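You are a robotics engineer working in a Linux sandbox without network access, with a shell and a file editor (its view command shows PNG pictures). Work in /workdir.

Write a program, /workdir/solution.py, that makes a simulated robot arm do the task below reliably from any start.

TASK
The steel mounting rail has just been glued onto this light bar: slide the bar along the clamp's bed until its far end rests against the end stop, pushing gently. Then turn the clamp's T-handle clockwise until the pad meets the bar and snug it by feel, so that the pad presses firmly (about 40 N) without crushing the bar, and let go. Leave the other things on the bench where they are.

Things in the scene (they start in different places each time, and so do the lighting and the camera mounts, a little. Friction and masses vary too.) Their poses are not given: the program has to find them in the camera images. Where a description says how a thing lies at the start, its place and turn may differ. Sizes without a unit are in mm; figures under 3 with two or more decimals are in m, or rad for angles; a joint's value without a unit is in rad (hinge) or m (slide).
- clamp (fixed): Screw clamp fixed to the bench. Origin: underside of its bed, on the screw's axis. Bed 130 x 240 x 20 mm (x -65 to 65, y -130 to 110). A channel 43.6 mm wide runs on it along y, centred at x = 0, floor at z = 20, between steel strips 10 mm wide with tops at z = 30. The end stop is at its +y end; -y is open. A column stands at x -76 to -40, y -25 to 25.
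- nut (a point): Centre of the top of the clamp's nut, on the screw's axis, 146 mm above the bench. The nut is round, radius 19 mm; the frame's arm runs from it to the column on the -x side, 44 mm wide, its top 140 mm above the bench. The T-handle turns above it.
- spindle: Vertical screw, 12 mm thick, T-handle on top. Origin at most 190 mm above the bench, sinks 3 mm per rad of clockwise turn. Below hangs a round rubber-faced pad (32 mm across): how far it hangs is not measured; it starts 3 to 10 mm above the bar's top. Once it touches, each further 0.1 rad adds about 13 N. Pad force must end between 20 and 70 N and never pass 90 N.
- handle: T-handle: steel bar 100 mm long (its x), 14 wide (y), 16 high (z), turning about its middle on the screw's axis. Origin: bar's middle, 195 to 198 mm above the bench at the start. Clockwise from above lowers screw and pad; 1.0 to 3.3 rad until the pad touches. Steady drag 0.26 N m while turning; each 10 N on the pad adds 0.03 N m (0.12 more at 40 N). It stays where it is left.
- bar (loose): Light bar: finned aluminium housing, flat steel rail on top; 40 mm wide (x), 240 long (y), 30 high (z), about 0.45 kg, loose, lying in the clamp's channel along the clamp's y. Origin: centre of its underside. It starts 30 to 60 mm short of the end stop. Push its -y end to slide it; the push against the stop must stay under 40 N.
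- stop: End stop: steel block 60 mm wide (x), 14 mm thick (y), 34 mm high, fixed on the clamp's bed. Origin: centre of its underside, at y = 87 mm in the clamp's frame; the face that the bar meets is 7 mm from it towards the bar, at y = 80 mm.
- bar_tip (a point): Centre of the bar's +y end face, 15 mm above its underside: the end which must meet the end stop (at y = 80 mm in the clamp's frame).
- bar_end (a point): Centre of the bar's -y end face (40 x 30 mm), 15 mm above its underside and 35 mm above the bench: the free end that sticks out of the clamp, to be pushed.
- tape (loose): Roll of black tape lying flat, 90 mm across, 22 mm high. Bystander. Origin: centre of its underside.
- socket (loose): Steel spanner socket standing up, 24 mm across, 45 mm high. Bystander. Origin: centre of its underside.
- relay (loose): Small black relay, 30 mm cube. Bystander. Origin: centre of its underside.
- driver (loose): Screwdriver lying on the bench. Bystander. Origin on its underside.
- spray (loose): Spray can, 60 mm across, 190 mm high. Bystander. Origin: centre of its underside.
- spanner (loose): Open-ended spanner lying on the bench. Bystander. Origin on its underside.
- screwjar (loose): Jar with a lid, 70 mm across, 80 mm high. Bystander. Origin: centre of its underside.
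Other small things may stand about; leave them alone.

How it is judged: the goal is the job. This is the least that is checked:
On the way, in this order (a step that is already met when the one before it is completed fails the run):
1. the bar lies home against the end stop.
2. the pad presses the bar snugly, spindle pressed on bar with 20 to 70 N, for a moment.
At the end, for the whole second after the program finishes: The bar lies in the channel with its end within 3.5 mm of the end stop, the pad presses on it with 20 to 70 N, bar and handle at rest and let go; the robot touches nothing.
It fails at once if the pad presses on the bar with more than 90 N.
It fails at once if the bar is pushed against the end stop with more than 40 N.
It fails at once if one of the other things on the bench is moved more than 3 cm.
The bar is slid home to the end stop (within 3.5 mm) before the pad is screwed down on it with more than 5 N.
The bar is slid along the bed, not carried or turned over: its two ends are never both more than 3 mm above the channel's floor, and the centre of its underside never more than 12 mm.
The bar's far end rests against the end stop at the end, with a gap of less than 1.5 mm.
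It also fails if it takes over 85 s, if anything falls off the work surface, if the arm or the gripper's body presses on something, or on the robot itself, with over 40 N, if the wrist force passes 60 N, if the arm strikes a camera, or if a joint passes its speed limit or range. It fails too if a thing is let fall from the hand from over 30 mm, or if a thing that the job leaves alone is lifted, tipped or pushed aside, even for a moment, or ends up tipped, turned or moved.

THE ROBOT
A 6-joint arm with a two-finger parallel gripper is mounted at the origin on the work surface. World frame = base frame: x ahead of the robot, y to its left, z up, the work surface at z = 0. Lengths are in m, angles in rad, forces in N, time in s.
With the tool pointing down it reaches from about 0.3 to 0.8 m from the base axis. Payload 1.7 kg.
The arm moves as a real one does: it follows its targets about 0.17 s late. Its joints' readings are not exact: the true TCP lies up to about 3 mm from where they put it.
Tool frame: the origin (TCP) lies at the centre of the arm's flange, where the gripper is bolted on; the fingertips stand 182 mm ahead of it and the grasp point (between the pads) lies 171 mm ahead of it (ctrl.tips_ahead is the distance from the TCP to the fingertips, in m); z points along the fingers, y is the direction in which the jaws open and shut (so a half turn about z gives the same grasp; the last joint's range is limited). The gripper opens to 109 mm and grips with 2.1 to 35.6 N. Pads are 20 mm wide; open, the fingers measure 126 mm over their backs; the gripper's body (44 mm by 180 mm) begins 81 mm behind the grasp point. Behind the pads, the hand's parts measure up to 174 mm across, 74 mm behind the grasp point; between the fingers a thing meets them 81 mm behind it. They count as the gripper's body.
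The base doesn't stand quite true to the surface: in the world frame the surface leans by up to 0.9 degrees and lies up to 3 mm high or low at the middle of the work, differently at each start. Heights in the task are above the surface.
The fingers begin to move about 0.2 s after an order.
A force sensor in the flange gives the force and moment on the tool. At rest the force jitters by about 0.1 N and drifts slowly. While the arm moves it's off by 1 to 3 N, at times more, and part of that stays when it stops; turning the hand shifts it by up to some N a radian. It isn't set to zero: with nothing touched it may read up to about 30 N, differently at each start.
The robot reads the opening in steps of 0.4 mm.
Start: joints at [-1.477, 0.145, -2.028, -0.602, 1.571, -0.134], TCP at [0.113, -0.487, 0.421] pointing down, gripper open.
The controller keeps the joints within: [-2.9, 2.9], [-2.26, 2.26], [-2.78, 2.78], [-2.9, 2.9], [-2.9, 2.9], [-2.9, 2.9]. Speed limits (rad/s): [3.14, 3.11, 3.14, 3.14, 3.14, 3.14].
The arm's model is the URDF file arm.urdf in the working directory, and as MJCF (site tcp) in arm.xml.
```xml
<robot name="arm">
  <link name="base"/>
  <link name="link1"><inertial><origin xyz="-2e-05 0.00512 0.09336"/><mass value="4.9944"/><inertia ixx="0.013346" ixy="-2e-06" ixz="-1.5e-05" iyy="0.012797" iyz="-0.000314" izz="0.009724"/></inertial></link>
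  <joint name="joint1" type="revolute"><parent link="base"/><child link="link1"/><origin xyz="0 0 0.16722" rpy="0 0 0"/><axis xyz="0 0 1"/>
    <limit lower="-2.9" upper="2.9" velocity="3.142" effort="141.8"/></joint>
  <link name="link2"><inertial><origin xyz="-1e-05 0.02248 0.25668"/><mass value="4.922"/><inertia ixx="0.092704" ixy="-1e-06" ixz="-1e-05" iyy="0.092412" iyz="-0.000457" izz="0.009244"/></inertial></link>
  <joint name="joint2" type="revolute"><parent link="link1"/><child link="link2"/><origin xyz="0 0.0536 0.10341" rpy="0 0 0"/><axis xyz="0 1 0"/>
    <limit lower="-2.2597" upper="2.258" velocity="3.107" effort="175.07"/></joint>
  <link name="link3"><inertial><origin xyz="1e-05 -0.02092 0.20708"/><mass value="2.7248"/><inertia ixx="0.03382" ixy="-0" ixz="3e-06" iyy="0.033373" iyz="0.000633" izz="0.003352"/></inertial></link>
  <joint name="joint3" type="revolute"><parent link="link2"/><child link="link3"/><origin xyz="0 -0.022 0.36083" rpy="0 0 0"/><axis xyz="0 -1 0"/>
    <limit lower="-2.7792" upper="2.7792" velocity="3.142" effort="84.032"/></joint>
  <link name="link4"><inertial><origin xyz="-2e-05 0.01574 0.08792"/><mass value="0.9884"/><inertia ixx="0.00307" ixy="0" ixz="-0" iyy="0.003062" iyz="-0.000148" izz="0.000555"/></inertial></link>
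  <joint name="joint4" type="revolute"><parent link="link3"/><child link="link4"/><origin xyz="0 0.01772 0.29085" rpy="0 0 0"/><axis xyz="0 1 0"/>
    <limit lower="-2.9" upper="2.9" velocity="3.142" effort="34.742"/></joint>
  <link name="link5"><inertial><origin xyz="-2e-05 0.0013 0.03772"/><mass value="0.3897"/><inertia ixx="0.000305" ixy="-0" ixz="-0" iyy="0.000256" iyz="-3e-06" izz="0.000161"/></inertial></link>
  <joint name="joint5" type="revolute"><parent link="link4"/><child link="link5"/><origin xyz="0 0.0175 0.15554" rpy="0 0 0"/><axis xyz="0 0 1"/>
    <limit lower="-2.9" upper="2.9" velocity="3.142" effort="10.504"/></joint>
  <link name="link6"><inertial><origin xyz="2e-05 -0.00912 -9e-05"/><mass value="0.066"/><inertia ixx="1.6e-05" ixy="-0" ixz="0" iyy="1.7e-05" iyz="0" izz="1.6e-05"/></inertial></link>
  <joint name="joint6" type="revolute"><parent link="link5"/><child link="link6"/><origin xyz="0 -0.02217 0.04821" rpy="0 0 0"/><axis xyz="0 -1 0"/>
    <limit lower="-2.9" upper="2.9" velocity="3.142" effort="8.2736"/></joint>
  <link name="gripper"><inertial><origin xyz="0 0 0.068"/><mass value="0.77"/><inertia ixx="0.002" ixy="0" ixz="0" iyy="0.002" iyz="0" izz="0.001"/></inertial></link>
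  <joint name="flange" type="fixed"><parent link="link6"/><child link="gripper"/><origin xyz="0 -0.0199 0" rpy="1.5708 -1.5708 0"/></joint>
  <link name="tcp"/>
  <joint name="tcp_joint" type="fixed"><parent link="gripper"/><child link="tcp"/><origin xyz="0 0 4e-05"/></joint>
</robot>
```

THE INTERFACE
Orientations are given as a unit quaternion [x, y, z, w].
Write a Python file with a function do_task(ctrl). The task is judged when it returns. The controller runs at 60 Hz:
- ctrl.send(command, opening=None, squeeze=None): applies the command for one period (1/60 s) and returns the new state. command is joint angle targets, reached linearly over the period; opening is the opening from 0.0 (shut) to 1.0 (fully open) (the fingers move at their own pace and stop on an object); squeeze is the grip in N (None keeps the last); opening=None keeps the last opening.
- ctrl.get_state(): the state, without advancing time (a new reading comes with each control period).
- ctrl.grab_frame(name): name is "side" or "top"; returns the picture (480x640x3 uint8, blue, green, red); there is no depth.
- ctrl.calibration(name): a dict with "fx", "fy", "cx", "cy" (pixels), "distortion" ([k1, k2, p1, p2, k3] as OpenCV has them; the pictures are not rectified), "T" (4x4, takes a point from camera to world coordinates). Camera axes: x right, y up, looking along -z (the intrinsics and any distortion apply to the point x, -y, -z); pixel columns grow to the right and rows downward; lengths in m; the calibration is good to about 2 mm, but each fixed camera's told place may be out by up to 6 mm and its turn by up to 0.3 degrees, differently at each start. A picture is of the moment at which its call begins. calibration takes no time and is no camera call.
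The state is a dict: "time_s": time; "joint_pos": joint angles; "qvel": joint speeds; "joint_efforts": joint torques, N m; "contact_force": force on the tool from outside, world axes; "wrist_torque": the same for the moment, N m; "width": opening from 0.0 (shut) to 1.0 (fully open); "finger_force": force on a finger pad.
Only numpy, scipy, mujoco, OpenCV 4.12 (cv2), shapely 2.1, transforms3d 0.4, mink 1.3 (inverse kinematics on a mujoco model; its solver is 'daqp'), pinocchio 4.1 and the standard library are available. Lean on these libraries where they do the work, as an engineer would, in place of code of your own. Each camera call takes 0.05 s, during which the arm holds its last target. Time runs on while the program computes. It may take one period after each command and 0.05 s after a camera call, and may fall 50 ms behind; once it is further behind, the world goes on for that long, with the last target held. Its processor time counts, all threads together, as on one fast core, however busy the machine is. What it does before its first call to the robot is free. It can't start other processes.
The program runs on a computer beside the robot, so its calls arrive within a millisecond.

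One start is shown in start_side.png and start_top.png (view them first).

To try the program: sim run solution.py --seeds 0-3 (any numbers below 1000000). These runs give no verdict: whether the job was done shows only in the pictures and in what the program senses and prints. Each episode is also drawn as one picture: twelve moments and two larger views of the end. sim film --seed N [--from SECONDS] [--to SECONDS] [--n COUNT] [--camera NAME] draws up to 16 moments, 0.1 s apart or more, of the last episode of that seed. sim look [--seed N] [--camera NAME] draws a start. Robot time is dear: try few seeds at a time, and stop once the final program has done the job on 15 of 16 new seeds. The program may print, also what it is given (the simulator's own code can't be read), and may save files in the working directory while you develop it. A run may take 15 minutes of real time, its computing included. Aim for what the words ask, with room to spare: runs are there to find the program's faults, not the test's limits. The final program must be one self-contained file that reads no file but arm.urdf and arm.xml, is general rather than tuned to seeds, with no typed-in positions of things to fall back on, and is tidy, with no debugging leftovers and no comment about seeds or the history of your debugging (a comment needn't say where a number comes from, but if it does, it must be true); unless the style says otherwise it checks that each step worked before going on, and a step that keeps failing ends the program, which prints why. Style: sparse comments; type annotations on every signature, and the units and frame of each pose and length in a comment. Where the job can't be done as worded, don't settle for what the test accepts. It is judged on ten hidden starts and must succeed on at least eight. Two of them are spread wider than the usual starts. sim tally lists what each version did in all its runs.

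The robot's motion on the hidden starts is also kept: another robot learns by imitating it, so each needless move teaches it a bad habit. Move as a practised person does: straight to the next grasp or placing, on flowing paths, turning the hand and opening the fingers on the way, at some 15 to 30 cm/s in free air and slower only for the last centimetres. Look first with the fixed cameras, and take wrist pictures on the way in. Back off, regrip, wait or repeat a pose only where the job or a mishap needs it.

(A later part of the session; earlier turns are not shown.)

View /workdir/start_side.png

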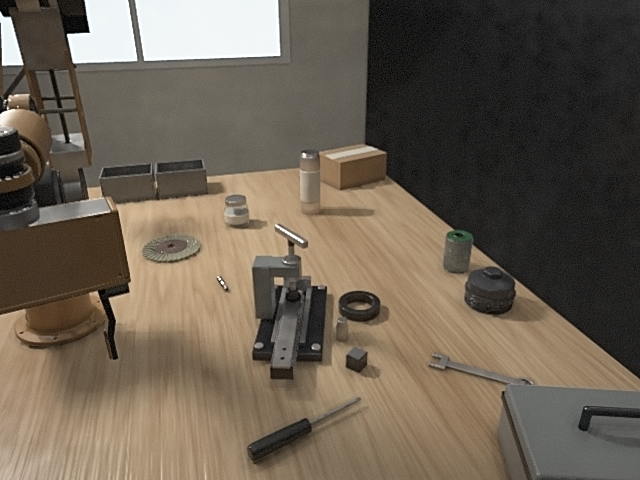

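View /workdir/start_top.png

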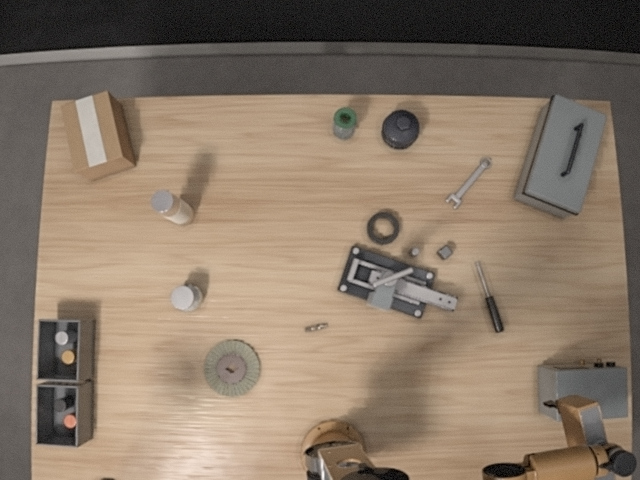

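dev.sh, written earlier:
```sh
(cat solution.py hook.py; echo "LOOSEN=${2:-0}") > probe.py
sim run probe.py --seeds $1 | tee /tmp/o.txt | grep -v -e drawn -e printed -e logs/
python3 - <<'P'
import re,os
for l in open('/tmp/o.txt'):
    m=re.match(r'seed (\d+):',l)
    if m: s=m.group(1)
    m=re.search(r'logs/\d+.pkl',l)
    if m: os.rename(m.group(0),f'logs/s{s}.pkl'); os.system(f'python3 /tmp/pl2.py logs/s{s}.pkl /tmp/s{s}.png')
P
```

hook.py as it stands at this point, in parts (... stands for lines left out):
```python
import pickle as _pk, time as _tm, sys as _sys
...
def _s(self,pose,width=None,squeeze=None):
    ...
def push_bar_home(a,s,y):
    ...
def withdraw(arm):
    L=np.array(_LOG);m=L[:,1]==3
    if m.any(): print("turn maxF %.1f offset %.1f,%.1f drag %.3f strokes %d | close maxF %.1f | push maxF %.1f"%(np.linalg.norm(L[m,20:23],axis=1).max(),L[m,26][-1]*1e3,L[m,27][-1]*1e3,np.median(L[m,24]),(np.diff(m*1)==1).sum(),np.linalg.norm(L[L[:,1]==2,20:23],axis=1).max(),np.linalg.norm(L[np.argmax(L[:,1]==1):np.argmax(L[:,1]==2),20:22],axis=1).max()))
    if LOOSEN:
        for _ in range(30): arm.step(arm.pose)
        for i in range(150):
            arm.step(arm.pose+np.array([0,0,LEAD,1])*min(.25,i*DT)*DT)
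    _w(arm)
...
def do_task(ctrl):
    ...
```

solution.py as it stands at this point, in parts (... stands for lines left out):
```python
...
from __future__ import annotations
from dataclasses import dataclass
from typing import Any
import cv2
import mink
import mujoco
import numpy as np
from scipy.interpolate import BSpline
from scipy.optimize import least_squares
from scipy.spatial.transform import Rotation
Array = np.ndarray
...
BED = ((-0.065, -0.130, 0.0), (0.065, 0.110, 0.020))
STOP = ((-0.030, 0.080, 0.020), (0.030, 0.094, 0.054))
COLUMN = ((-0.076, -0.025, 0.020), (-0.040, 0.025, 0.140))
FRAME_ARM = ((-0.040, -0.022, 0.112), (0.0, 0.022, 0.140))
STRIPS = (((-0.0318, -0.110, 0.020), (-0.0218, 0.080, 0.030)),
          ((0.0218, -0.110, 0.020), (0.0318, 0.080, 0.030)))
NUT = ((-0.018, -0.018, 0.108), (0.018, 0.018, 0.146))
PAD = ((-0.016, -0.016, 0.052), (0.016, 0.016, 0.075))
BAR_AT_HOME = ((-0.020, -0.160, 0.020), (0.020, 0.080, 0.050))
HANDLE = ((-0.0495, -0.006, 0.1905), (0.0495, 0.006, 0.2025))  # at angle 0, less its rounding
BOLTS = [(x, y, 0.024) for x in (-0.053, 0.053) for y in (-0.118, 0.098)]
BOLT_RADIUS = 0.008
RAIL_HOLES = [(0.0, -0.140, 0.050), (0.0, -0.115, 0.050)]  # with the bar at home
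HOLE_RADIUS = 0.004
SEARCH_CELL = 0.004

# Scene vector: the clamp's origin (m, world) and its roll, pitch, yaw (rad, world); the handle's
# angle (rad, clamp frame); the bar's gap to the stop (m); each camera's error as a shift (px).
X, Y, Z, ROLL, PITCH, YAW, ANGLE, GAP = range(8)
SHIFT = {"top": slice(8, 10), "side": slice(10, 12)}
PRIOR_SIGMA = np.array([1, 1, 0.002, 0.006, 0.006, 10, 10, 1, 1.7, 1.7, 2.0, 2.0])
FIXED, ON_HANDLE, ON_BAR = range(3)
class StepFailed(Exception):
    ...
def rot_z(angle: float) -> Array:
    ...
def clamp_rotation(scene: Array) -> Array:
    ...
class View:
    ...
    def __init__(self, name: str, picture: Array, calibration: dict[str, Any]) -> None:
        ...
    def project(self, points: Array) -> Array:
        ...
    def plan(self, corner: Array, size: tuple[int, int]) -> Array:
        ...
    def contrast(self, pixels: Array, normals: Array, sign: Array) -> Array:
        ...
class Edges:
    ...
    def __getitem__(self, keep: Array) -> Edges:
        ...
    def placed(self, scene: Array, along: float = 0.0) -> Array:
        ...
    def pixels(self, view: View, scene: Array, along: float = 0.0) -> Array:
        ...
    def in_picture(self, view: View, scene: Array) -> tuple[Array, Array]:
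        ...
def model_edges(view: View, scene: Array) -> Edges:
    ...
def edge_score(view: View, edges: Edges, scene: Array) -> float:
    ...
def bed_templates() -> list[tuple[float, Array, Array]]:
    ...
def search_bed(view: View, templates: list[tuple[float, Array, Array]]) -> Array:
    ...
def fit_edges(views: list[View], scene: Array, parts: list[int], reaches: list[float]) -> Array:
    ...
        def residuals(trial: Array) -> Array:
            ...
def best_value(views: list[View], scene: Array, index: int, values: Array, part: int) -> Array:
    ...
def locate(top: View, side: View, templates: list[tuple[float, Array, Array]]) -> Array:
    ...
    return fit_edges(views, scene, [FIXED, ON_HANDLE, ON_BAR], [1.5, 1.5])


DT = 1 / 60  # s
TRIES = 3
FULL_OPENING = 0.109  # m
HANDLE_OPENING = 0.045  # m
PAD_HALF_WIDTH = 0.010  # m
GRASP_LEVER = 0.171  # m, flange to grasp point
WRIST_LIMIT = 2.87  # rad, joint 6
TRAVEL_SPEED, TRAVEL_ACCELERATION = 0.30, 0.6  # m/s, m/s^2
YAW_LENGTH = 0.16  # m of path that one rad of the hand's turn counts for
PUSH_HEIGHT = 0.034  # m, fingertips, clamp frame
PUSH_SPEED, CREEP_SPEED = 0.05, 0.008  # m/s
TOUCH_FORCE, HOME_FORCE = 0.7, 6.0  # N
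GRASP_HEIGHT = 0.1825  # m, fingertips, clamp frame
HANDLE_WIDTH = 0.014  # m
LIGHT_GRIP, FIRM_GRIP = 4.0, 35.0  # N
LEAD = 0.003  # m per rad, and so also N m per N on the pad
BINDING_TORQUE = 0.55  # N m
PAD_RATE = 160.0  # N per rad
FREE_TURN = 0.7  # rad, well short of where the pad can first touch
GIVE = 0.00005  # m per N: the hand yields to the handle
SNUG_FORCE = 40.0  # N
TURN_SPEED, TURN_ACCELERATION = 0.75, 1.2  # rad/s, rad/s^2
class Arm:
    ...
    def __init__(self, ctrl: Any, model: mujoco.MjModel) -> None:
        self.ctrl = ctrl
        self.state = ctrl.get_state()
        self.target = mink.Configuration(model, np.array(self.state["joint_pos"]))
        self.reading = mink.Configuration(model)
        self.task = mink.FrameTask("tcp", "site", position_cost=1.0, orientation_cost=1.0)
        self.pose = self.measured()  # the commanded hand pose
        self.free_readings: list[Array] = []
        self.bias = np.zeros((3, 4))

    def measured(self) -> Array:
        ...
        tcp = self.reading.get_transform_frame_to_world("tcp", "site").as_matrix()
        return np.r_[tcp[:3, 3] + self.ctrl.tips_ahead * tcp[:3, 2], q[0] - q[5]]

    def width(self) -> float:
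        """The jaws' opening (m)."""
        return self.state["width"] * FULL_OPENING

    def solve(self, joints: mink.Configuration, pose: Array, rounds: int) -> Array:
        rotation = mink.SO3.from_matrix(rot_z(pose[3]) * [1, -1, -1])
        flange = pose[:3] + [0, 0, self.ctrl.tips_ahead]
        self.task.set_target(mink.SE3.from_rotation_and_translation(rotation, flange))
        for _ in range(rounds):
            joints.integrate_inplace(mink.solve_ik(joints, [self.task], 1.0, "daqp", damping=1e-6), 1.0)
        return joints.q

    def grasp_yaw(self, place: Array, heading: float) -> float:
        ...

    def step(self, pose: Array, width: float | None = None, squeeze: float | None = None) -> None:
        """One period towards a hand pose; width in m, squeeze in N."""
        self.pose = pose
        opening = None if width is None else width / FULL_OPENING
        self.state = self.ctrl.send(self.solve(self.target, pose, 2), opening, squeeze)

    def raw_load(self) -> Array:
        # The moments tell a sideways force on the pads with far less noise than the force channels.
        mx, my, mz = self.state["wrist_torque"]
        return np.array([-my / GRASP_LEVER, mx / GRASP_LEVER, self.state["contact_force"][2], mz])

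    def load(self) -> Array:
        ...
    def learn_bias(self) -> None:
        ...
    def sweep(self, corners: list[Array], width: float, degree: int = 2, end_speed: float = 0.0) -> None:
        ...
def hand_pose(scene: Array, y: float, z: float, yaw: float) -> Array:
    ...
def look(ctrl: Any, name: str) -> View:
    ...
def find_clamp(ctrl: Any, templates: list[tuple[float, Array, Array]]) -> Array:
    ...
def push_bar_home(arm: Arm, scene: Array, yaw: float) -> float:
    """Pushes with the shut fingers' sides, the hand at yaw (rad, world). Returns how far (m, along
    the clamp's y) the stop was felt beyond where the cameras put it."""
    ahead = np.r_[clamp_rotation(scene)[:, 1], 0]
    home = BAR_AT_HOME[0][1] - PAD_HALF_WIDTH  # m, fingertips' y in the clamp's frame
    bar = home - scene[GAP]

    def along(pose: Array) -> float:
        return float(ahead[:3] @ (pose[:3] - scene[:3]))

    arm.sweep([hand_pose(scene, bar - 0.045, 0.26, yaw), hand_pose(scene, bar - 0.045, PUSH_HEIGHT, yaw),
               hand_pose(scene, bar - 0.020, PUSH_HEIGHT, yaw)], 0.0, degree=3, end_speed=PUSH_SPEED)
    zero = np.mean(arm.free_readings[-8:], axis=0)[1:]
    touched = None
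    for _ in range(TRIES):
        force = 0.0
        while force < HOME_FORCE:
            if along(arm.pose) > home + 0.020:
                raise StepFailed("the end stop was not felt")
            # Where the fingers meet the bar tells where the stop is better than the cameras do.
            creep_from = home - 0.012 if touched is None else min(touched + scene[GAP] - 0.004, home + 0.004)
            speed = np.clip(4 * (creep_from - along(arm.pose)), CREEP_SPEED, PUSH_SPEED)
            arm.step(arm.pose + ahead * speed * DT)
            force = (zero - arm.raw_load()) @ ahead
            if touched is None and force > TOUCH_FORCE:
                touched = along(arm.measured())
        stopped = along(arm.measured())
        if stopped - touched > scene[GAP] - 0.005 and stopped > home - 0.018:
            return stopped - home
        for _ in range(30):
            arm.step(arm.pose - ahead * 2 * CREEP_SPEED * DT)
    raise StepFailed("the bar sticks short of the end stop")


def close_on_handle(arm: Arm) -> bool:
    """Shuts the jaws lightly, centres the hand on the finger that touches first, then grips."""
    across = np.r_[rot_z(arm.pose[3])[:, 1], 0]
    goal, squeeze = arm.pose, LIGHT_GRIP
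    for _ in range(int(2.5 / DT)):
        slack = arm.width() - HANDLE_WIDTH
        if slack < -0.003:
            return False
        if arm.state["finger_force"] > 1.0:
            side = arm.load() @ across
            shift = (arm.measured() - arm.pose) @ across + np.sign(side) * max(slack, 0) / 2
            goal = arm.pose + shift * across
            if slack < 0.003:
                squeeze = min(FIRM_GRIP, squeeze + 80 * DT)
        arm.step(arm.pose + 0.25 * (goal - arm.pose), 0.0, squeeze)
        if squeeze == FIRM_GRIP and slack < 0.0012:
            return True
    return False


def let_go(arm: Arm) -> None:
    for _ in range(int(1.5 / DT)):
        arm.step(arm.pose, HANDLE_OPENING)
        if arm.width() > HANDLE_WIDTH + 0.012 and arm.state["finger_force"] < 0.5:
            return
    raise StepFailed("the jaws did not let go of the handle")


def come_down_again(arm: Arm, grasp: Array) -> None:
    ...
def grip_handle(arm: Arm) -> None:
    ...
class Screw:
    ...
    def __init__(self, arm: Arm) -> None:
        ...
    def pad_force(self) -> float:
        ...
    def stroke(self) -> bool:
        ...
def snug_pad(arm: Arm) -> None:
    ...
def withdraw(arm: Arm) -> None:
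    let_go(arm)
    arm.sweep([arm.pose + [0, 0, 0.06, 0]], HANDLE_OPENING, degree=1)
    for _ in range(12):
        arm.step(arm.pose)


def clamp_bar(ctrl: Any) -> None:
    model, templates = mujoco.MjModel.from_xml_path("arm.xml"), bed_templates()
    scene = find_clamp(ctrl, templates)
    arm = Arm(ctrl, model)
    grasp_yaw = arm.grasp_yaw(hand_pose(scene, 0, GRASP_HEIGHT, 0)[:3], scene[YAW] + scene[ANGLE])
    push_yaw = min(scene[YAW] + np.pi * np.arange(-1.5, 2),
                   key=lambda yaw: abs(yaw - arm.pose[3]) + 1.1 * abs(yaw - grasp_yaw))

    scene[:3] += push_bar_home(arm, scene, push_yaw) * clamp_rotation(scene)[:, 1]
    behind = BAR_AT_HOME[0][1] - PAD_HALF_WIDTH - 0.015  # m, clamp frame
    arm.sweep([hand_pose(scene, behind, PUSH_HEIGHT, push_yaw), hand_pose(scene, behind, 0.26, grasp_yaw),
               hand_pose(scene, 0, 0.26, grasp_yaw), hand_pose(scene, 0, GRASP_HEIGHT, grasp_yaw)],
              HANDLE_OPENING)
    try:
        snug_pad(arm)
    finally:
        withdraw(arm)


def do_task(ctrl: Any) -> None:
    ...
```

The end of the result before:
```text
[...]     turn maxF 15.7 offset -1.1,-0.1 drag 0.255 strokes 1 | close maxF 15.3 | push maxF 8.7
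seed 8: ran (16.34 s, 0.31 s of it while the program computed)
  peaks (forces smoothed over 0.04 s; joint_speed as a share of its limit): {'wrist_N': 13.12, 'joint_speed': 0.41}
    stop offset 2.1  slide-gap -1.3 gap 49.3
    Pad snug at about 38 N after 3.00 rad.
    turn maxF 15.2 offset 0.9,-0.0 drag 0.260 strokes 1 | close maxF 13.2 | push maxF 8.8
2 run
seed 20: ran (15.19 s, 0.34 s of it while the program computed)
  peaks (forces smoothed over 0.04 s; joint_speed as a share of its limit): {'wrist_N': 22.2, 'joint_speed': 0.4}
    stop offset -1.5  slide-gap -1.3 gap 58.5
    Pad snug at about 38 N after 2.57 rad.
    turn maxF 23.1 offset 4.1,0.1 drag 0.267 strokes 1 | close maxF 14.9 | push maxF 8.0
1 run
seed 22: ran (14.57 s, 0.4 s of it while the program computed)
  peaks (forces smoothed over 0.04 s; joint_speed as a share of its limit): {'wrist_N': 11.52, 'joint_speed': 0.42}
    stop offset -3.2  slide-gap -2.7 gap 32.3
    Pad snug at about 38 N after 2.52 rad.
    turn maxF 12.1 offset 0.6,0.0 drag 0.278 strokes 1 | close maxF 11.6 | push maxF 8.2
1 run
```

```bash
cd /workdir; cat > /tmp/an3.py <<'E'
import sys,pickle,numpy as np;sys.path.insert(0,'/workdir')
from solution import *
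np.set_printoptions(suppress=True,precision=1,linewidth=220)
for s in sys.argv[1:]:
    sc,L=pickle.load(open(f'logs/s{s}.pkl','rb'));R=clamp_rotation(sc);m=L[:,1]==1
    P=(L[m,6:9]-sc[:3])@R*1e3;f=-L[m,20:22]@R[:2,1];i=np.argmax(f>.7)
    print(s,'gap',round(sc[GAP]*1e3,1),'touch',P[i],'stop',P[-1],'t',(m.sum()-i)/60);print('  ',f[i-5:i+10],f[-12:])
E
python3 /tmp/an3.py 0 7 22 1 8 20; python3 - <<'E'
import sys,pickle;sys.path.insert(0,'/workdir')
from solution import *
T=bed_templates();I=[]
for k in (0,7,22,1,8,20):
    d=pickle.load(open(f'/workdir/data/{k}.pkl','rb'));V=[View(n,d[n],d['c'+n]) for n in('top','side')];s=locate(*V,T);row=[]
    for v in V:
        e=model_edges(v,s);e=e[e.part==2];p=e.pixels(v,s);c=p[e.sign<0].mean(0).astype(int)-[20,18]
        im=cv2.resize(v.picture[c[1]:c[1]+45,c[0]:c[0]+40].clip(0,255).astype(np.uint8),None,fx=8,fy=8,interpolation=cv2.INTER_CUBIC)
        for q in p: cv2.circle(im,tuple(((q-c+.5)*8-.5).round().astype(int)),1,(0,0,255),-1)
        row.append(im)
    I.append(np.vstack(row))
cv2.imwrite('/tmp/a.png',np.hstack(I))
E
```

View /tmp/a.png

View /tmp/s7.png

```text
0 gap 35.3 touch [   0.4 -210.1   35.2] stop [   0.2 -177.7   34.1] t 1.2666666666666666
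   [0.1 0.1 0.1 0.1 0.  4.5 0.6 0.2 2.2 0.5 1.3 1.4 0.8 1.4 1.1] [1.1 1.1 1.1 1.1 1.2 1.1 1.1 1.1 1.4 3.9 6.  7.3]
7 gap 36.8 touch [   0.5 -207.5   34.9] stop [  -0.1 -174.    33.9] t 1.2333333333333334
   [0.3 0.2 0.1 0.2 0.2 4.9 0.5 0.4 2.3 0.5 1.2 1.4 0.9 1.5 1.2] [1.2 1.  1.  1.1 1.3 1.1 1.2 1.1 1.2 2.5 4.6 6.5]
22 gap 32.3 touch [  -0.  -202.7   33.6] stop [  -0.1 -173.2   34.1] t 1.2333333333333334
   [ 0.  -0.  -0.   0.1  0.6  1.   1.3  1.   1.5  0.7  1.3  1.   1.2  1.3  1.1] [1.2 1.2 1.2 1.1 1.2 1.2 1.2 1.3 1.3 2.2 4.8 6.3]
1 gap 47.2 touch [  -0.6 -222.1   32. ] stop [  -0.1 -175.4   34.1] t 1.85
   [-0.1 -0.  -0.1 -0.  -0.   2.9  0.5  0.6  1.8  0.4  1.4  1.   0.9  1.2  1. ] [1.2 1.2 1.3 1.2 1.3 1.2 2.4 4.3 5.6 5.9 6.  6.4]
8 gap 49.3 touch [   0.8 -215.9   34.8] stop [  -0.1 -167.9   33.9] t 1.7333333333333334
   [ 0.   0.  -0.1  0.   0.   3.8  0.   0.6  1.4  0.4  1.4  0.6  1.   0.8  0.8] [0.9 0.8 0.9 0.9 0.9 1.  1.  0.9 1.  3.6 5.9 7.1]
20 gap 58.5 touch [  -0.6 -228.7   32.1] stop [  -0.  -171.5   34.1] t 1.9333333333333333
   [ 0.  -0.   0.1 -0.1  0.   2.7  0.2  1.3  1.5  0.5  1.7  0.8  1.1  1.2  1. ] [1.2 1.  1.3 1.2 1.1 1.3 1.1 1.2 1.3 3.7 5.3 6.2]
```

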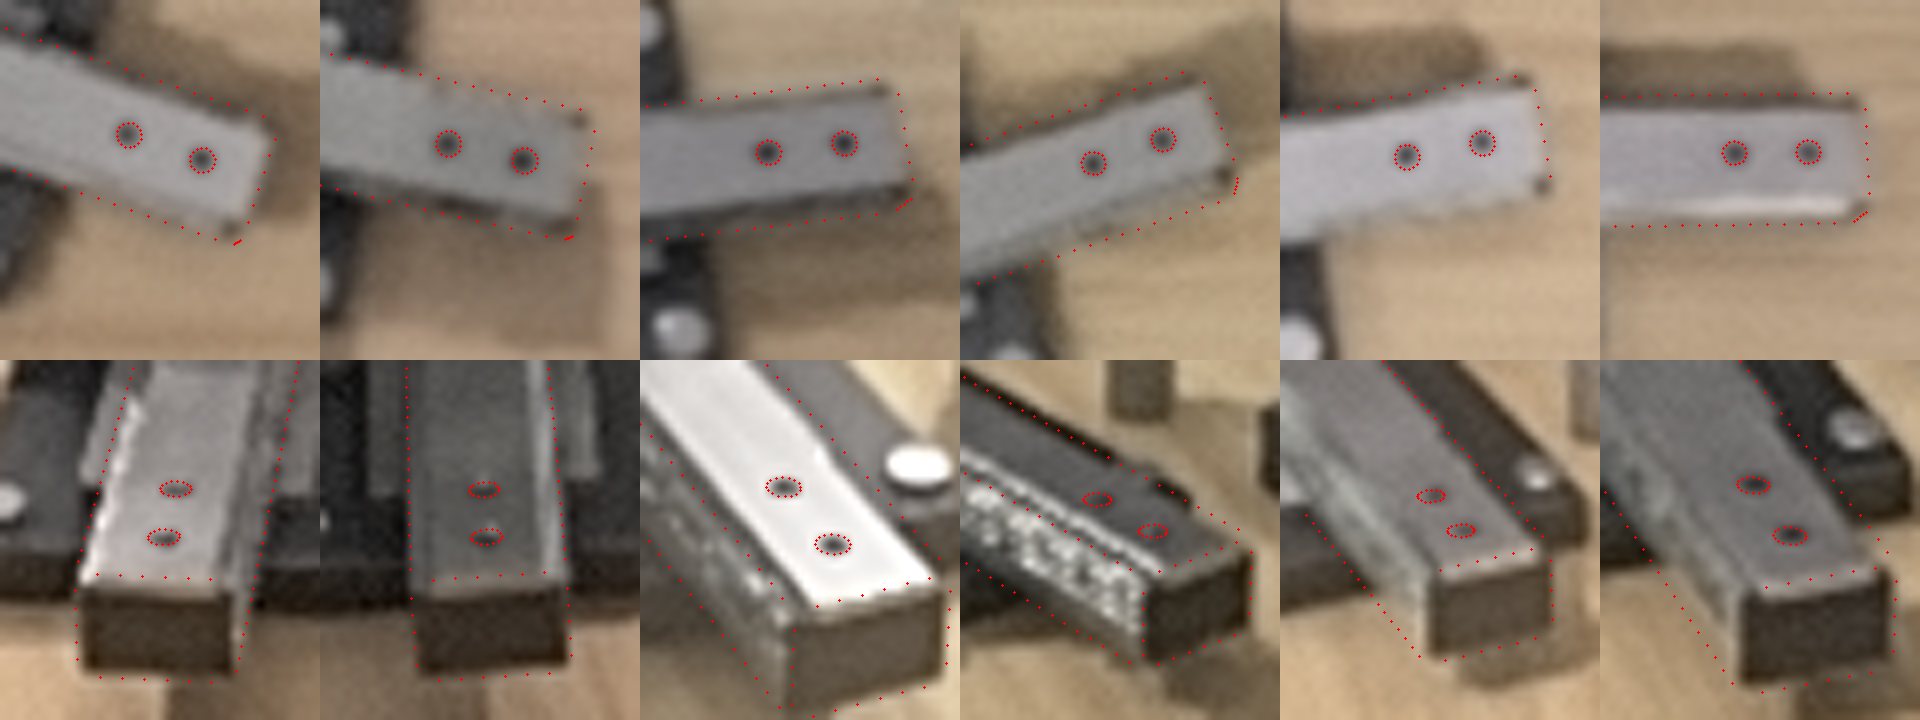

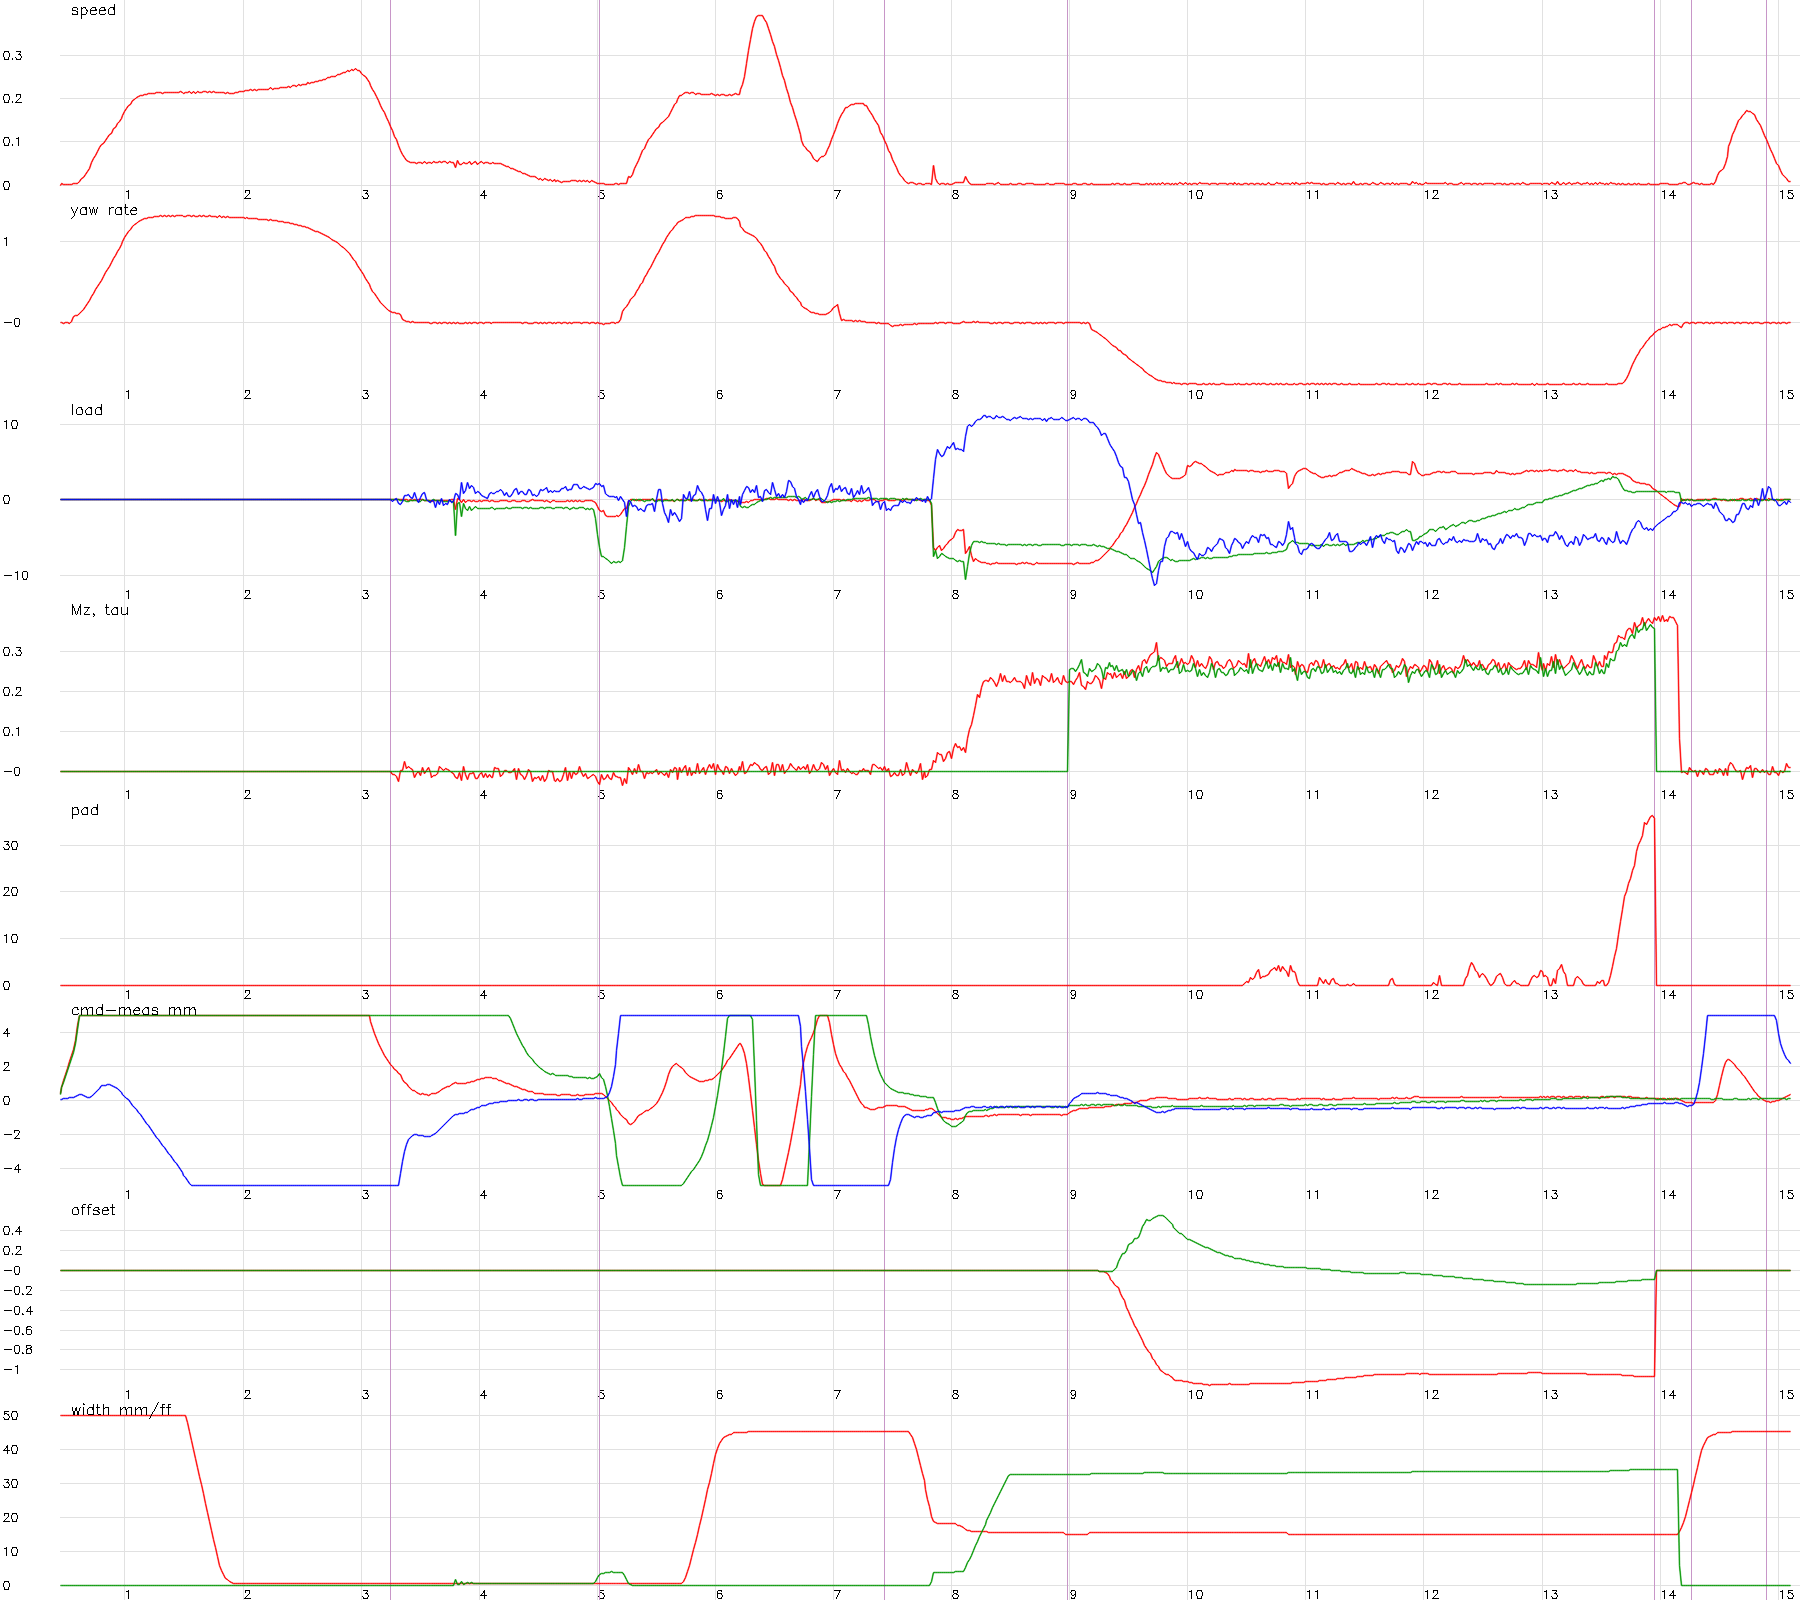

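```bash
cd /workdir; python3 - <<'E'
s=open('solution.py').read()
def rep(a,b):
    global s
    assert s.count(a)==1,a
    s=s.replace(a,b)
def between(a,b,new):
    global s
    i=s.index(a);j=s.index(b,i);s=s[:i]+new+s[j:]
rep("(0.0, -0.140, 0.050), (0.0, -0.115, 0.050)","(0.0, -0.1415, 0.050), (0.0, -0.1165, 0.050)")
between("    def solve(self","    def raw_load",'''    def base_angle(self, pose: Array) -> float:
        """Joint 1 (rad) at a hand pose; joint 6 is this less the pose's yaw."""
        return np.arctan2(pose[1], pose[0]) - np.arcsin(self.side_offset / np.hypot(pose[0], pose[1]))

    def step(self, pose: Array, width: float | None = None, squeeze: float | None = None) -> None:
        """One period towards a hand pose; width in m, squeeze in N."""
        self.pose = pose
        rotation = mink.SO3.from_matrix(rot_z(pose[3]) * [1, -1, -1])
        flange = pose[:3] + [0, 0, self.ctrl.tips_ahead]
        self.task.set_target(mink.SE3.from_rotation_and_translation(rotation, flange))
        for _ in range(2):
            change = mink.solve_ik(self.target, [self.task], 1.0, "daqp", damping=1e-6)
            self.target.integrate_inplace(change, 1.0)
        self.state = self.ctrl.send(self.target.q, None if width is None else width / FULL_OPENING, squeeze)

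''')
rep("""        self.free_readings: list""","""        self.side_offset = (rot_z(-self.target.q[0]) @ self.pose[:3])[1]  # m, hand from the arm's plane
        self.free_readings: list""")
rep("scene[GAP] - 0.005 and","scene[GAP] - 0.006 and")
between("def close_on_handle","def let_go",'''def close_on_handle(arm: Arm) -> bool:
    """Shuts the jaws lightly, centres the hand if one finger touches first, then grips."""
    across = np.r_[rot_z(arm.pose[3])[:, 1], 0]
    goal, squeeze = arm.pose, LIGHT_GRIP
    for _ in range(int(2.5 / DT)):
        slack = arm.width() - HANDLE_WIDTH
        if slack < -0.003:
            return False
        if arm.state["finger_force"] > 1.0:
            one_sided = np.clip(arm.load() @ across / (1.5 * squeeze), -1, 1)
            shift = (arm.measured() - arm.pose) @ across + one_sided * max(slack, 0) / 2
            goal = arm.pose + shift * across
            if slack < 0.004:
                squeeze = min(FIRM_GRIP, squeeze + 80 * DT)
        arm.step(arm.pose + 0.25 * (goal - arm.pose), 0.0, squeeze)
        if squeeze == FIRM_GRIP:
            return True
    return False


''')
between("def clamp_bar","    try:\n        snug_pad",'''def plan_yaws(arm: Arm, scene: Array) -> tuple[float, float]:
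    """The hand's yaws (rad, world) for the push and for the grasp. The grasp leaves the wrist the
    most clockwise turn; the push lies on the way to it."""
    at_handle = arm.base_angle(hand_pose(scene, 0, GRASP_HEIGHT, 0))
    grasp = at_handle + WRIST_LIMIT - (at_handle + WRIST_LIMIT - scene[YAW] - scene[ANGLE]) % np.pi
    at_bar = arm.base_angle(hand_pose(scene, PUSH_END - scene[GAP] - 0.045, PUSH_HEIGHT, 0))
    options = [yaw for yaw in scene[YAW] + np.pi * np.arange(-1.5, 2) if abs(at_bar - yaw) < WRIST_LIMIT]
    return min(options, key=lambda yaw: abs(yaw - arm.pose[3]) + 1.1 * abs(yaw - grasp)), grasp


def go_to_handle(arm: Arm, scene: Array, yaw: float) -> None:
    """From the bar's end up and over to the handle, arriving at yaw (rad, world)."""
    back = hand_pose(scene, PUSH_END - 0.015, PUSH_HEIGHT, arm.pose[3])
    up, over = hand_pose(scene, PUSH_END - 0.015, 0.26, yaw), hand_pose(scene, 0, 0.26, yaw)
    up[3] = min(yaw, arm.base_angle(up) + WRIST_LIMIT)
    arm.sweep([back, up, over, hand_pose(scene, 0, GRASP_HEIGHT, yaw)], HANDLE_OPENING)


def clamp_bar(ctrl: Any) -> None:
    model, templates = mujoco.MjModel.from_xml_path("arm.xml"), bed_templates()
    scene = find_clamp(ctrl, templates)
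    arm = Arm(ctrl, model)
    push_yaw, grasp_yaw = plan_yaws(arm, scene)
    scene[:3] += push_bar_home(arm, scene, push_yaw) * clamp_rotation(scene)[:, 1]
    go_to_handle(arm, scene, grasp_yaw)
''')
rep("PAD_HALF_WIDTH = 0.010  # m\n","")
rep("PUSH_SPEED, CREEP","PUSH_END = BAR_AT_HOME[0][1] - 0.010  # m, fingertips' y with the bar at home, clamp frame\nPUSH_SPEED, CREEP")
rep("""    home = BAR_AT_HOME[0][1] - PAD_HALF_WIDTH  # m, fingertips' y in the clamp's frame
    bar = home - scene[GAP]
""","""    bar = PUSH_END - scene[GAP]
""")
rep("> home + 0.020","> PUSH_END + 0.020")
rep("""            # Where the fingers meet the bar tells where the stop is better than the cameras do.
            creep_from = home - 0.012 if touched is None else min(touched + scene[GAP] - 0.004, home + 0.004)
""","")
rep("    touched = None\n","    touched, creep_from = None, PUSH_END - 0.012\n")
rep("""                touched = along(arm.measured())
""","""                # Where the fingers meet the bar tells where the stop is better than the cameras do.
                touched = along(arm.measured())
                creep_from = min(touched + scene[GAP] - 0.004, PUSH_END + 0.004)
""")
rep("stopped > home - 0.018","stopped > PUSH_END - 0.018")
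rep("return stopped - home","return stopped - PUSH_END")
open('solution.py','w').write(s)
h=open('hook.py').read()
h=h.replace('l["home"]','PUSH_END').replace("    if LOOSEN:","    if MODE==1:")
h+='''
_snug=snug_pad
def snug_pad(arm):
    global WRIST_LIMIT
    print("q6 at grasp %.2f"%arm.target.q[5])
    if MODE>1: WRIST_LIMIT=arm.target.q[5]+MODE
    _snug(arm)
'''
open('hook.py','w').write(h)
E
sed -i 's/LOOSEN=/MODE=/' dev.sh; bash dev.sh 7-7 2.6;  bash dev.sh 8-8 2.87
```

View /tmp/s7.png

View /tmp/s8.png

```text
seed 7: ran (22.27 s, 0.33 s of it while the program computed)
  peaks (forces smoothed over 0.04 s; joint_speed as a share of its limit): {'wrist_N': 16.97, 'joint_speed': 0.59}
    stop offset -4.1  slide-gap -1.8 gap 35.5
    q6 at grasp -2.83
    turn maxF 17.6 offset -0.9,-0.1 drag 0.253 strokes 1 | close maxF 18.4 | push maxF 8.8
    Stopped: the handle could not be gripped.
1 run
seed 8: ran (23.44 s, 0.31 s of it while the program computed)
  peaks (forces smoothed over 0.04 s; joint_speed as a share of its limit): {'wrist_N': 12.35, 'joint_speed': 0.59}
    stop offset 2.2  slide-gap -0.3 gap 47.9
    q6 at grasp -2.83
    turn maxF 13.7 offset 1.0,-0.0 drag 0.259 strokes 1 | close maxF 16.8 | push maxF 8.6
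    Stopped: the handle could not be gripped.
1 run
```

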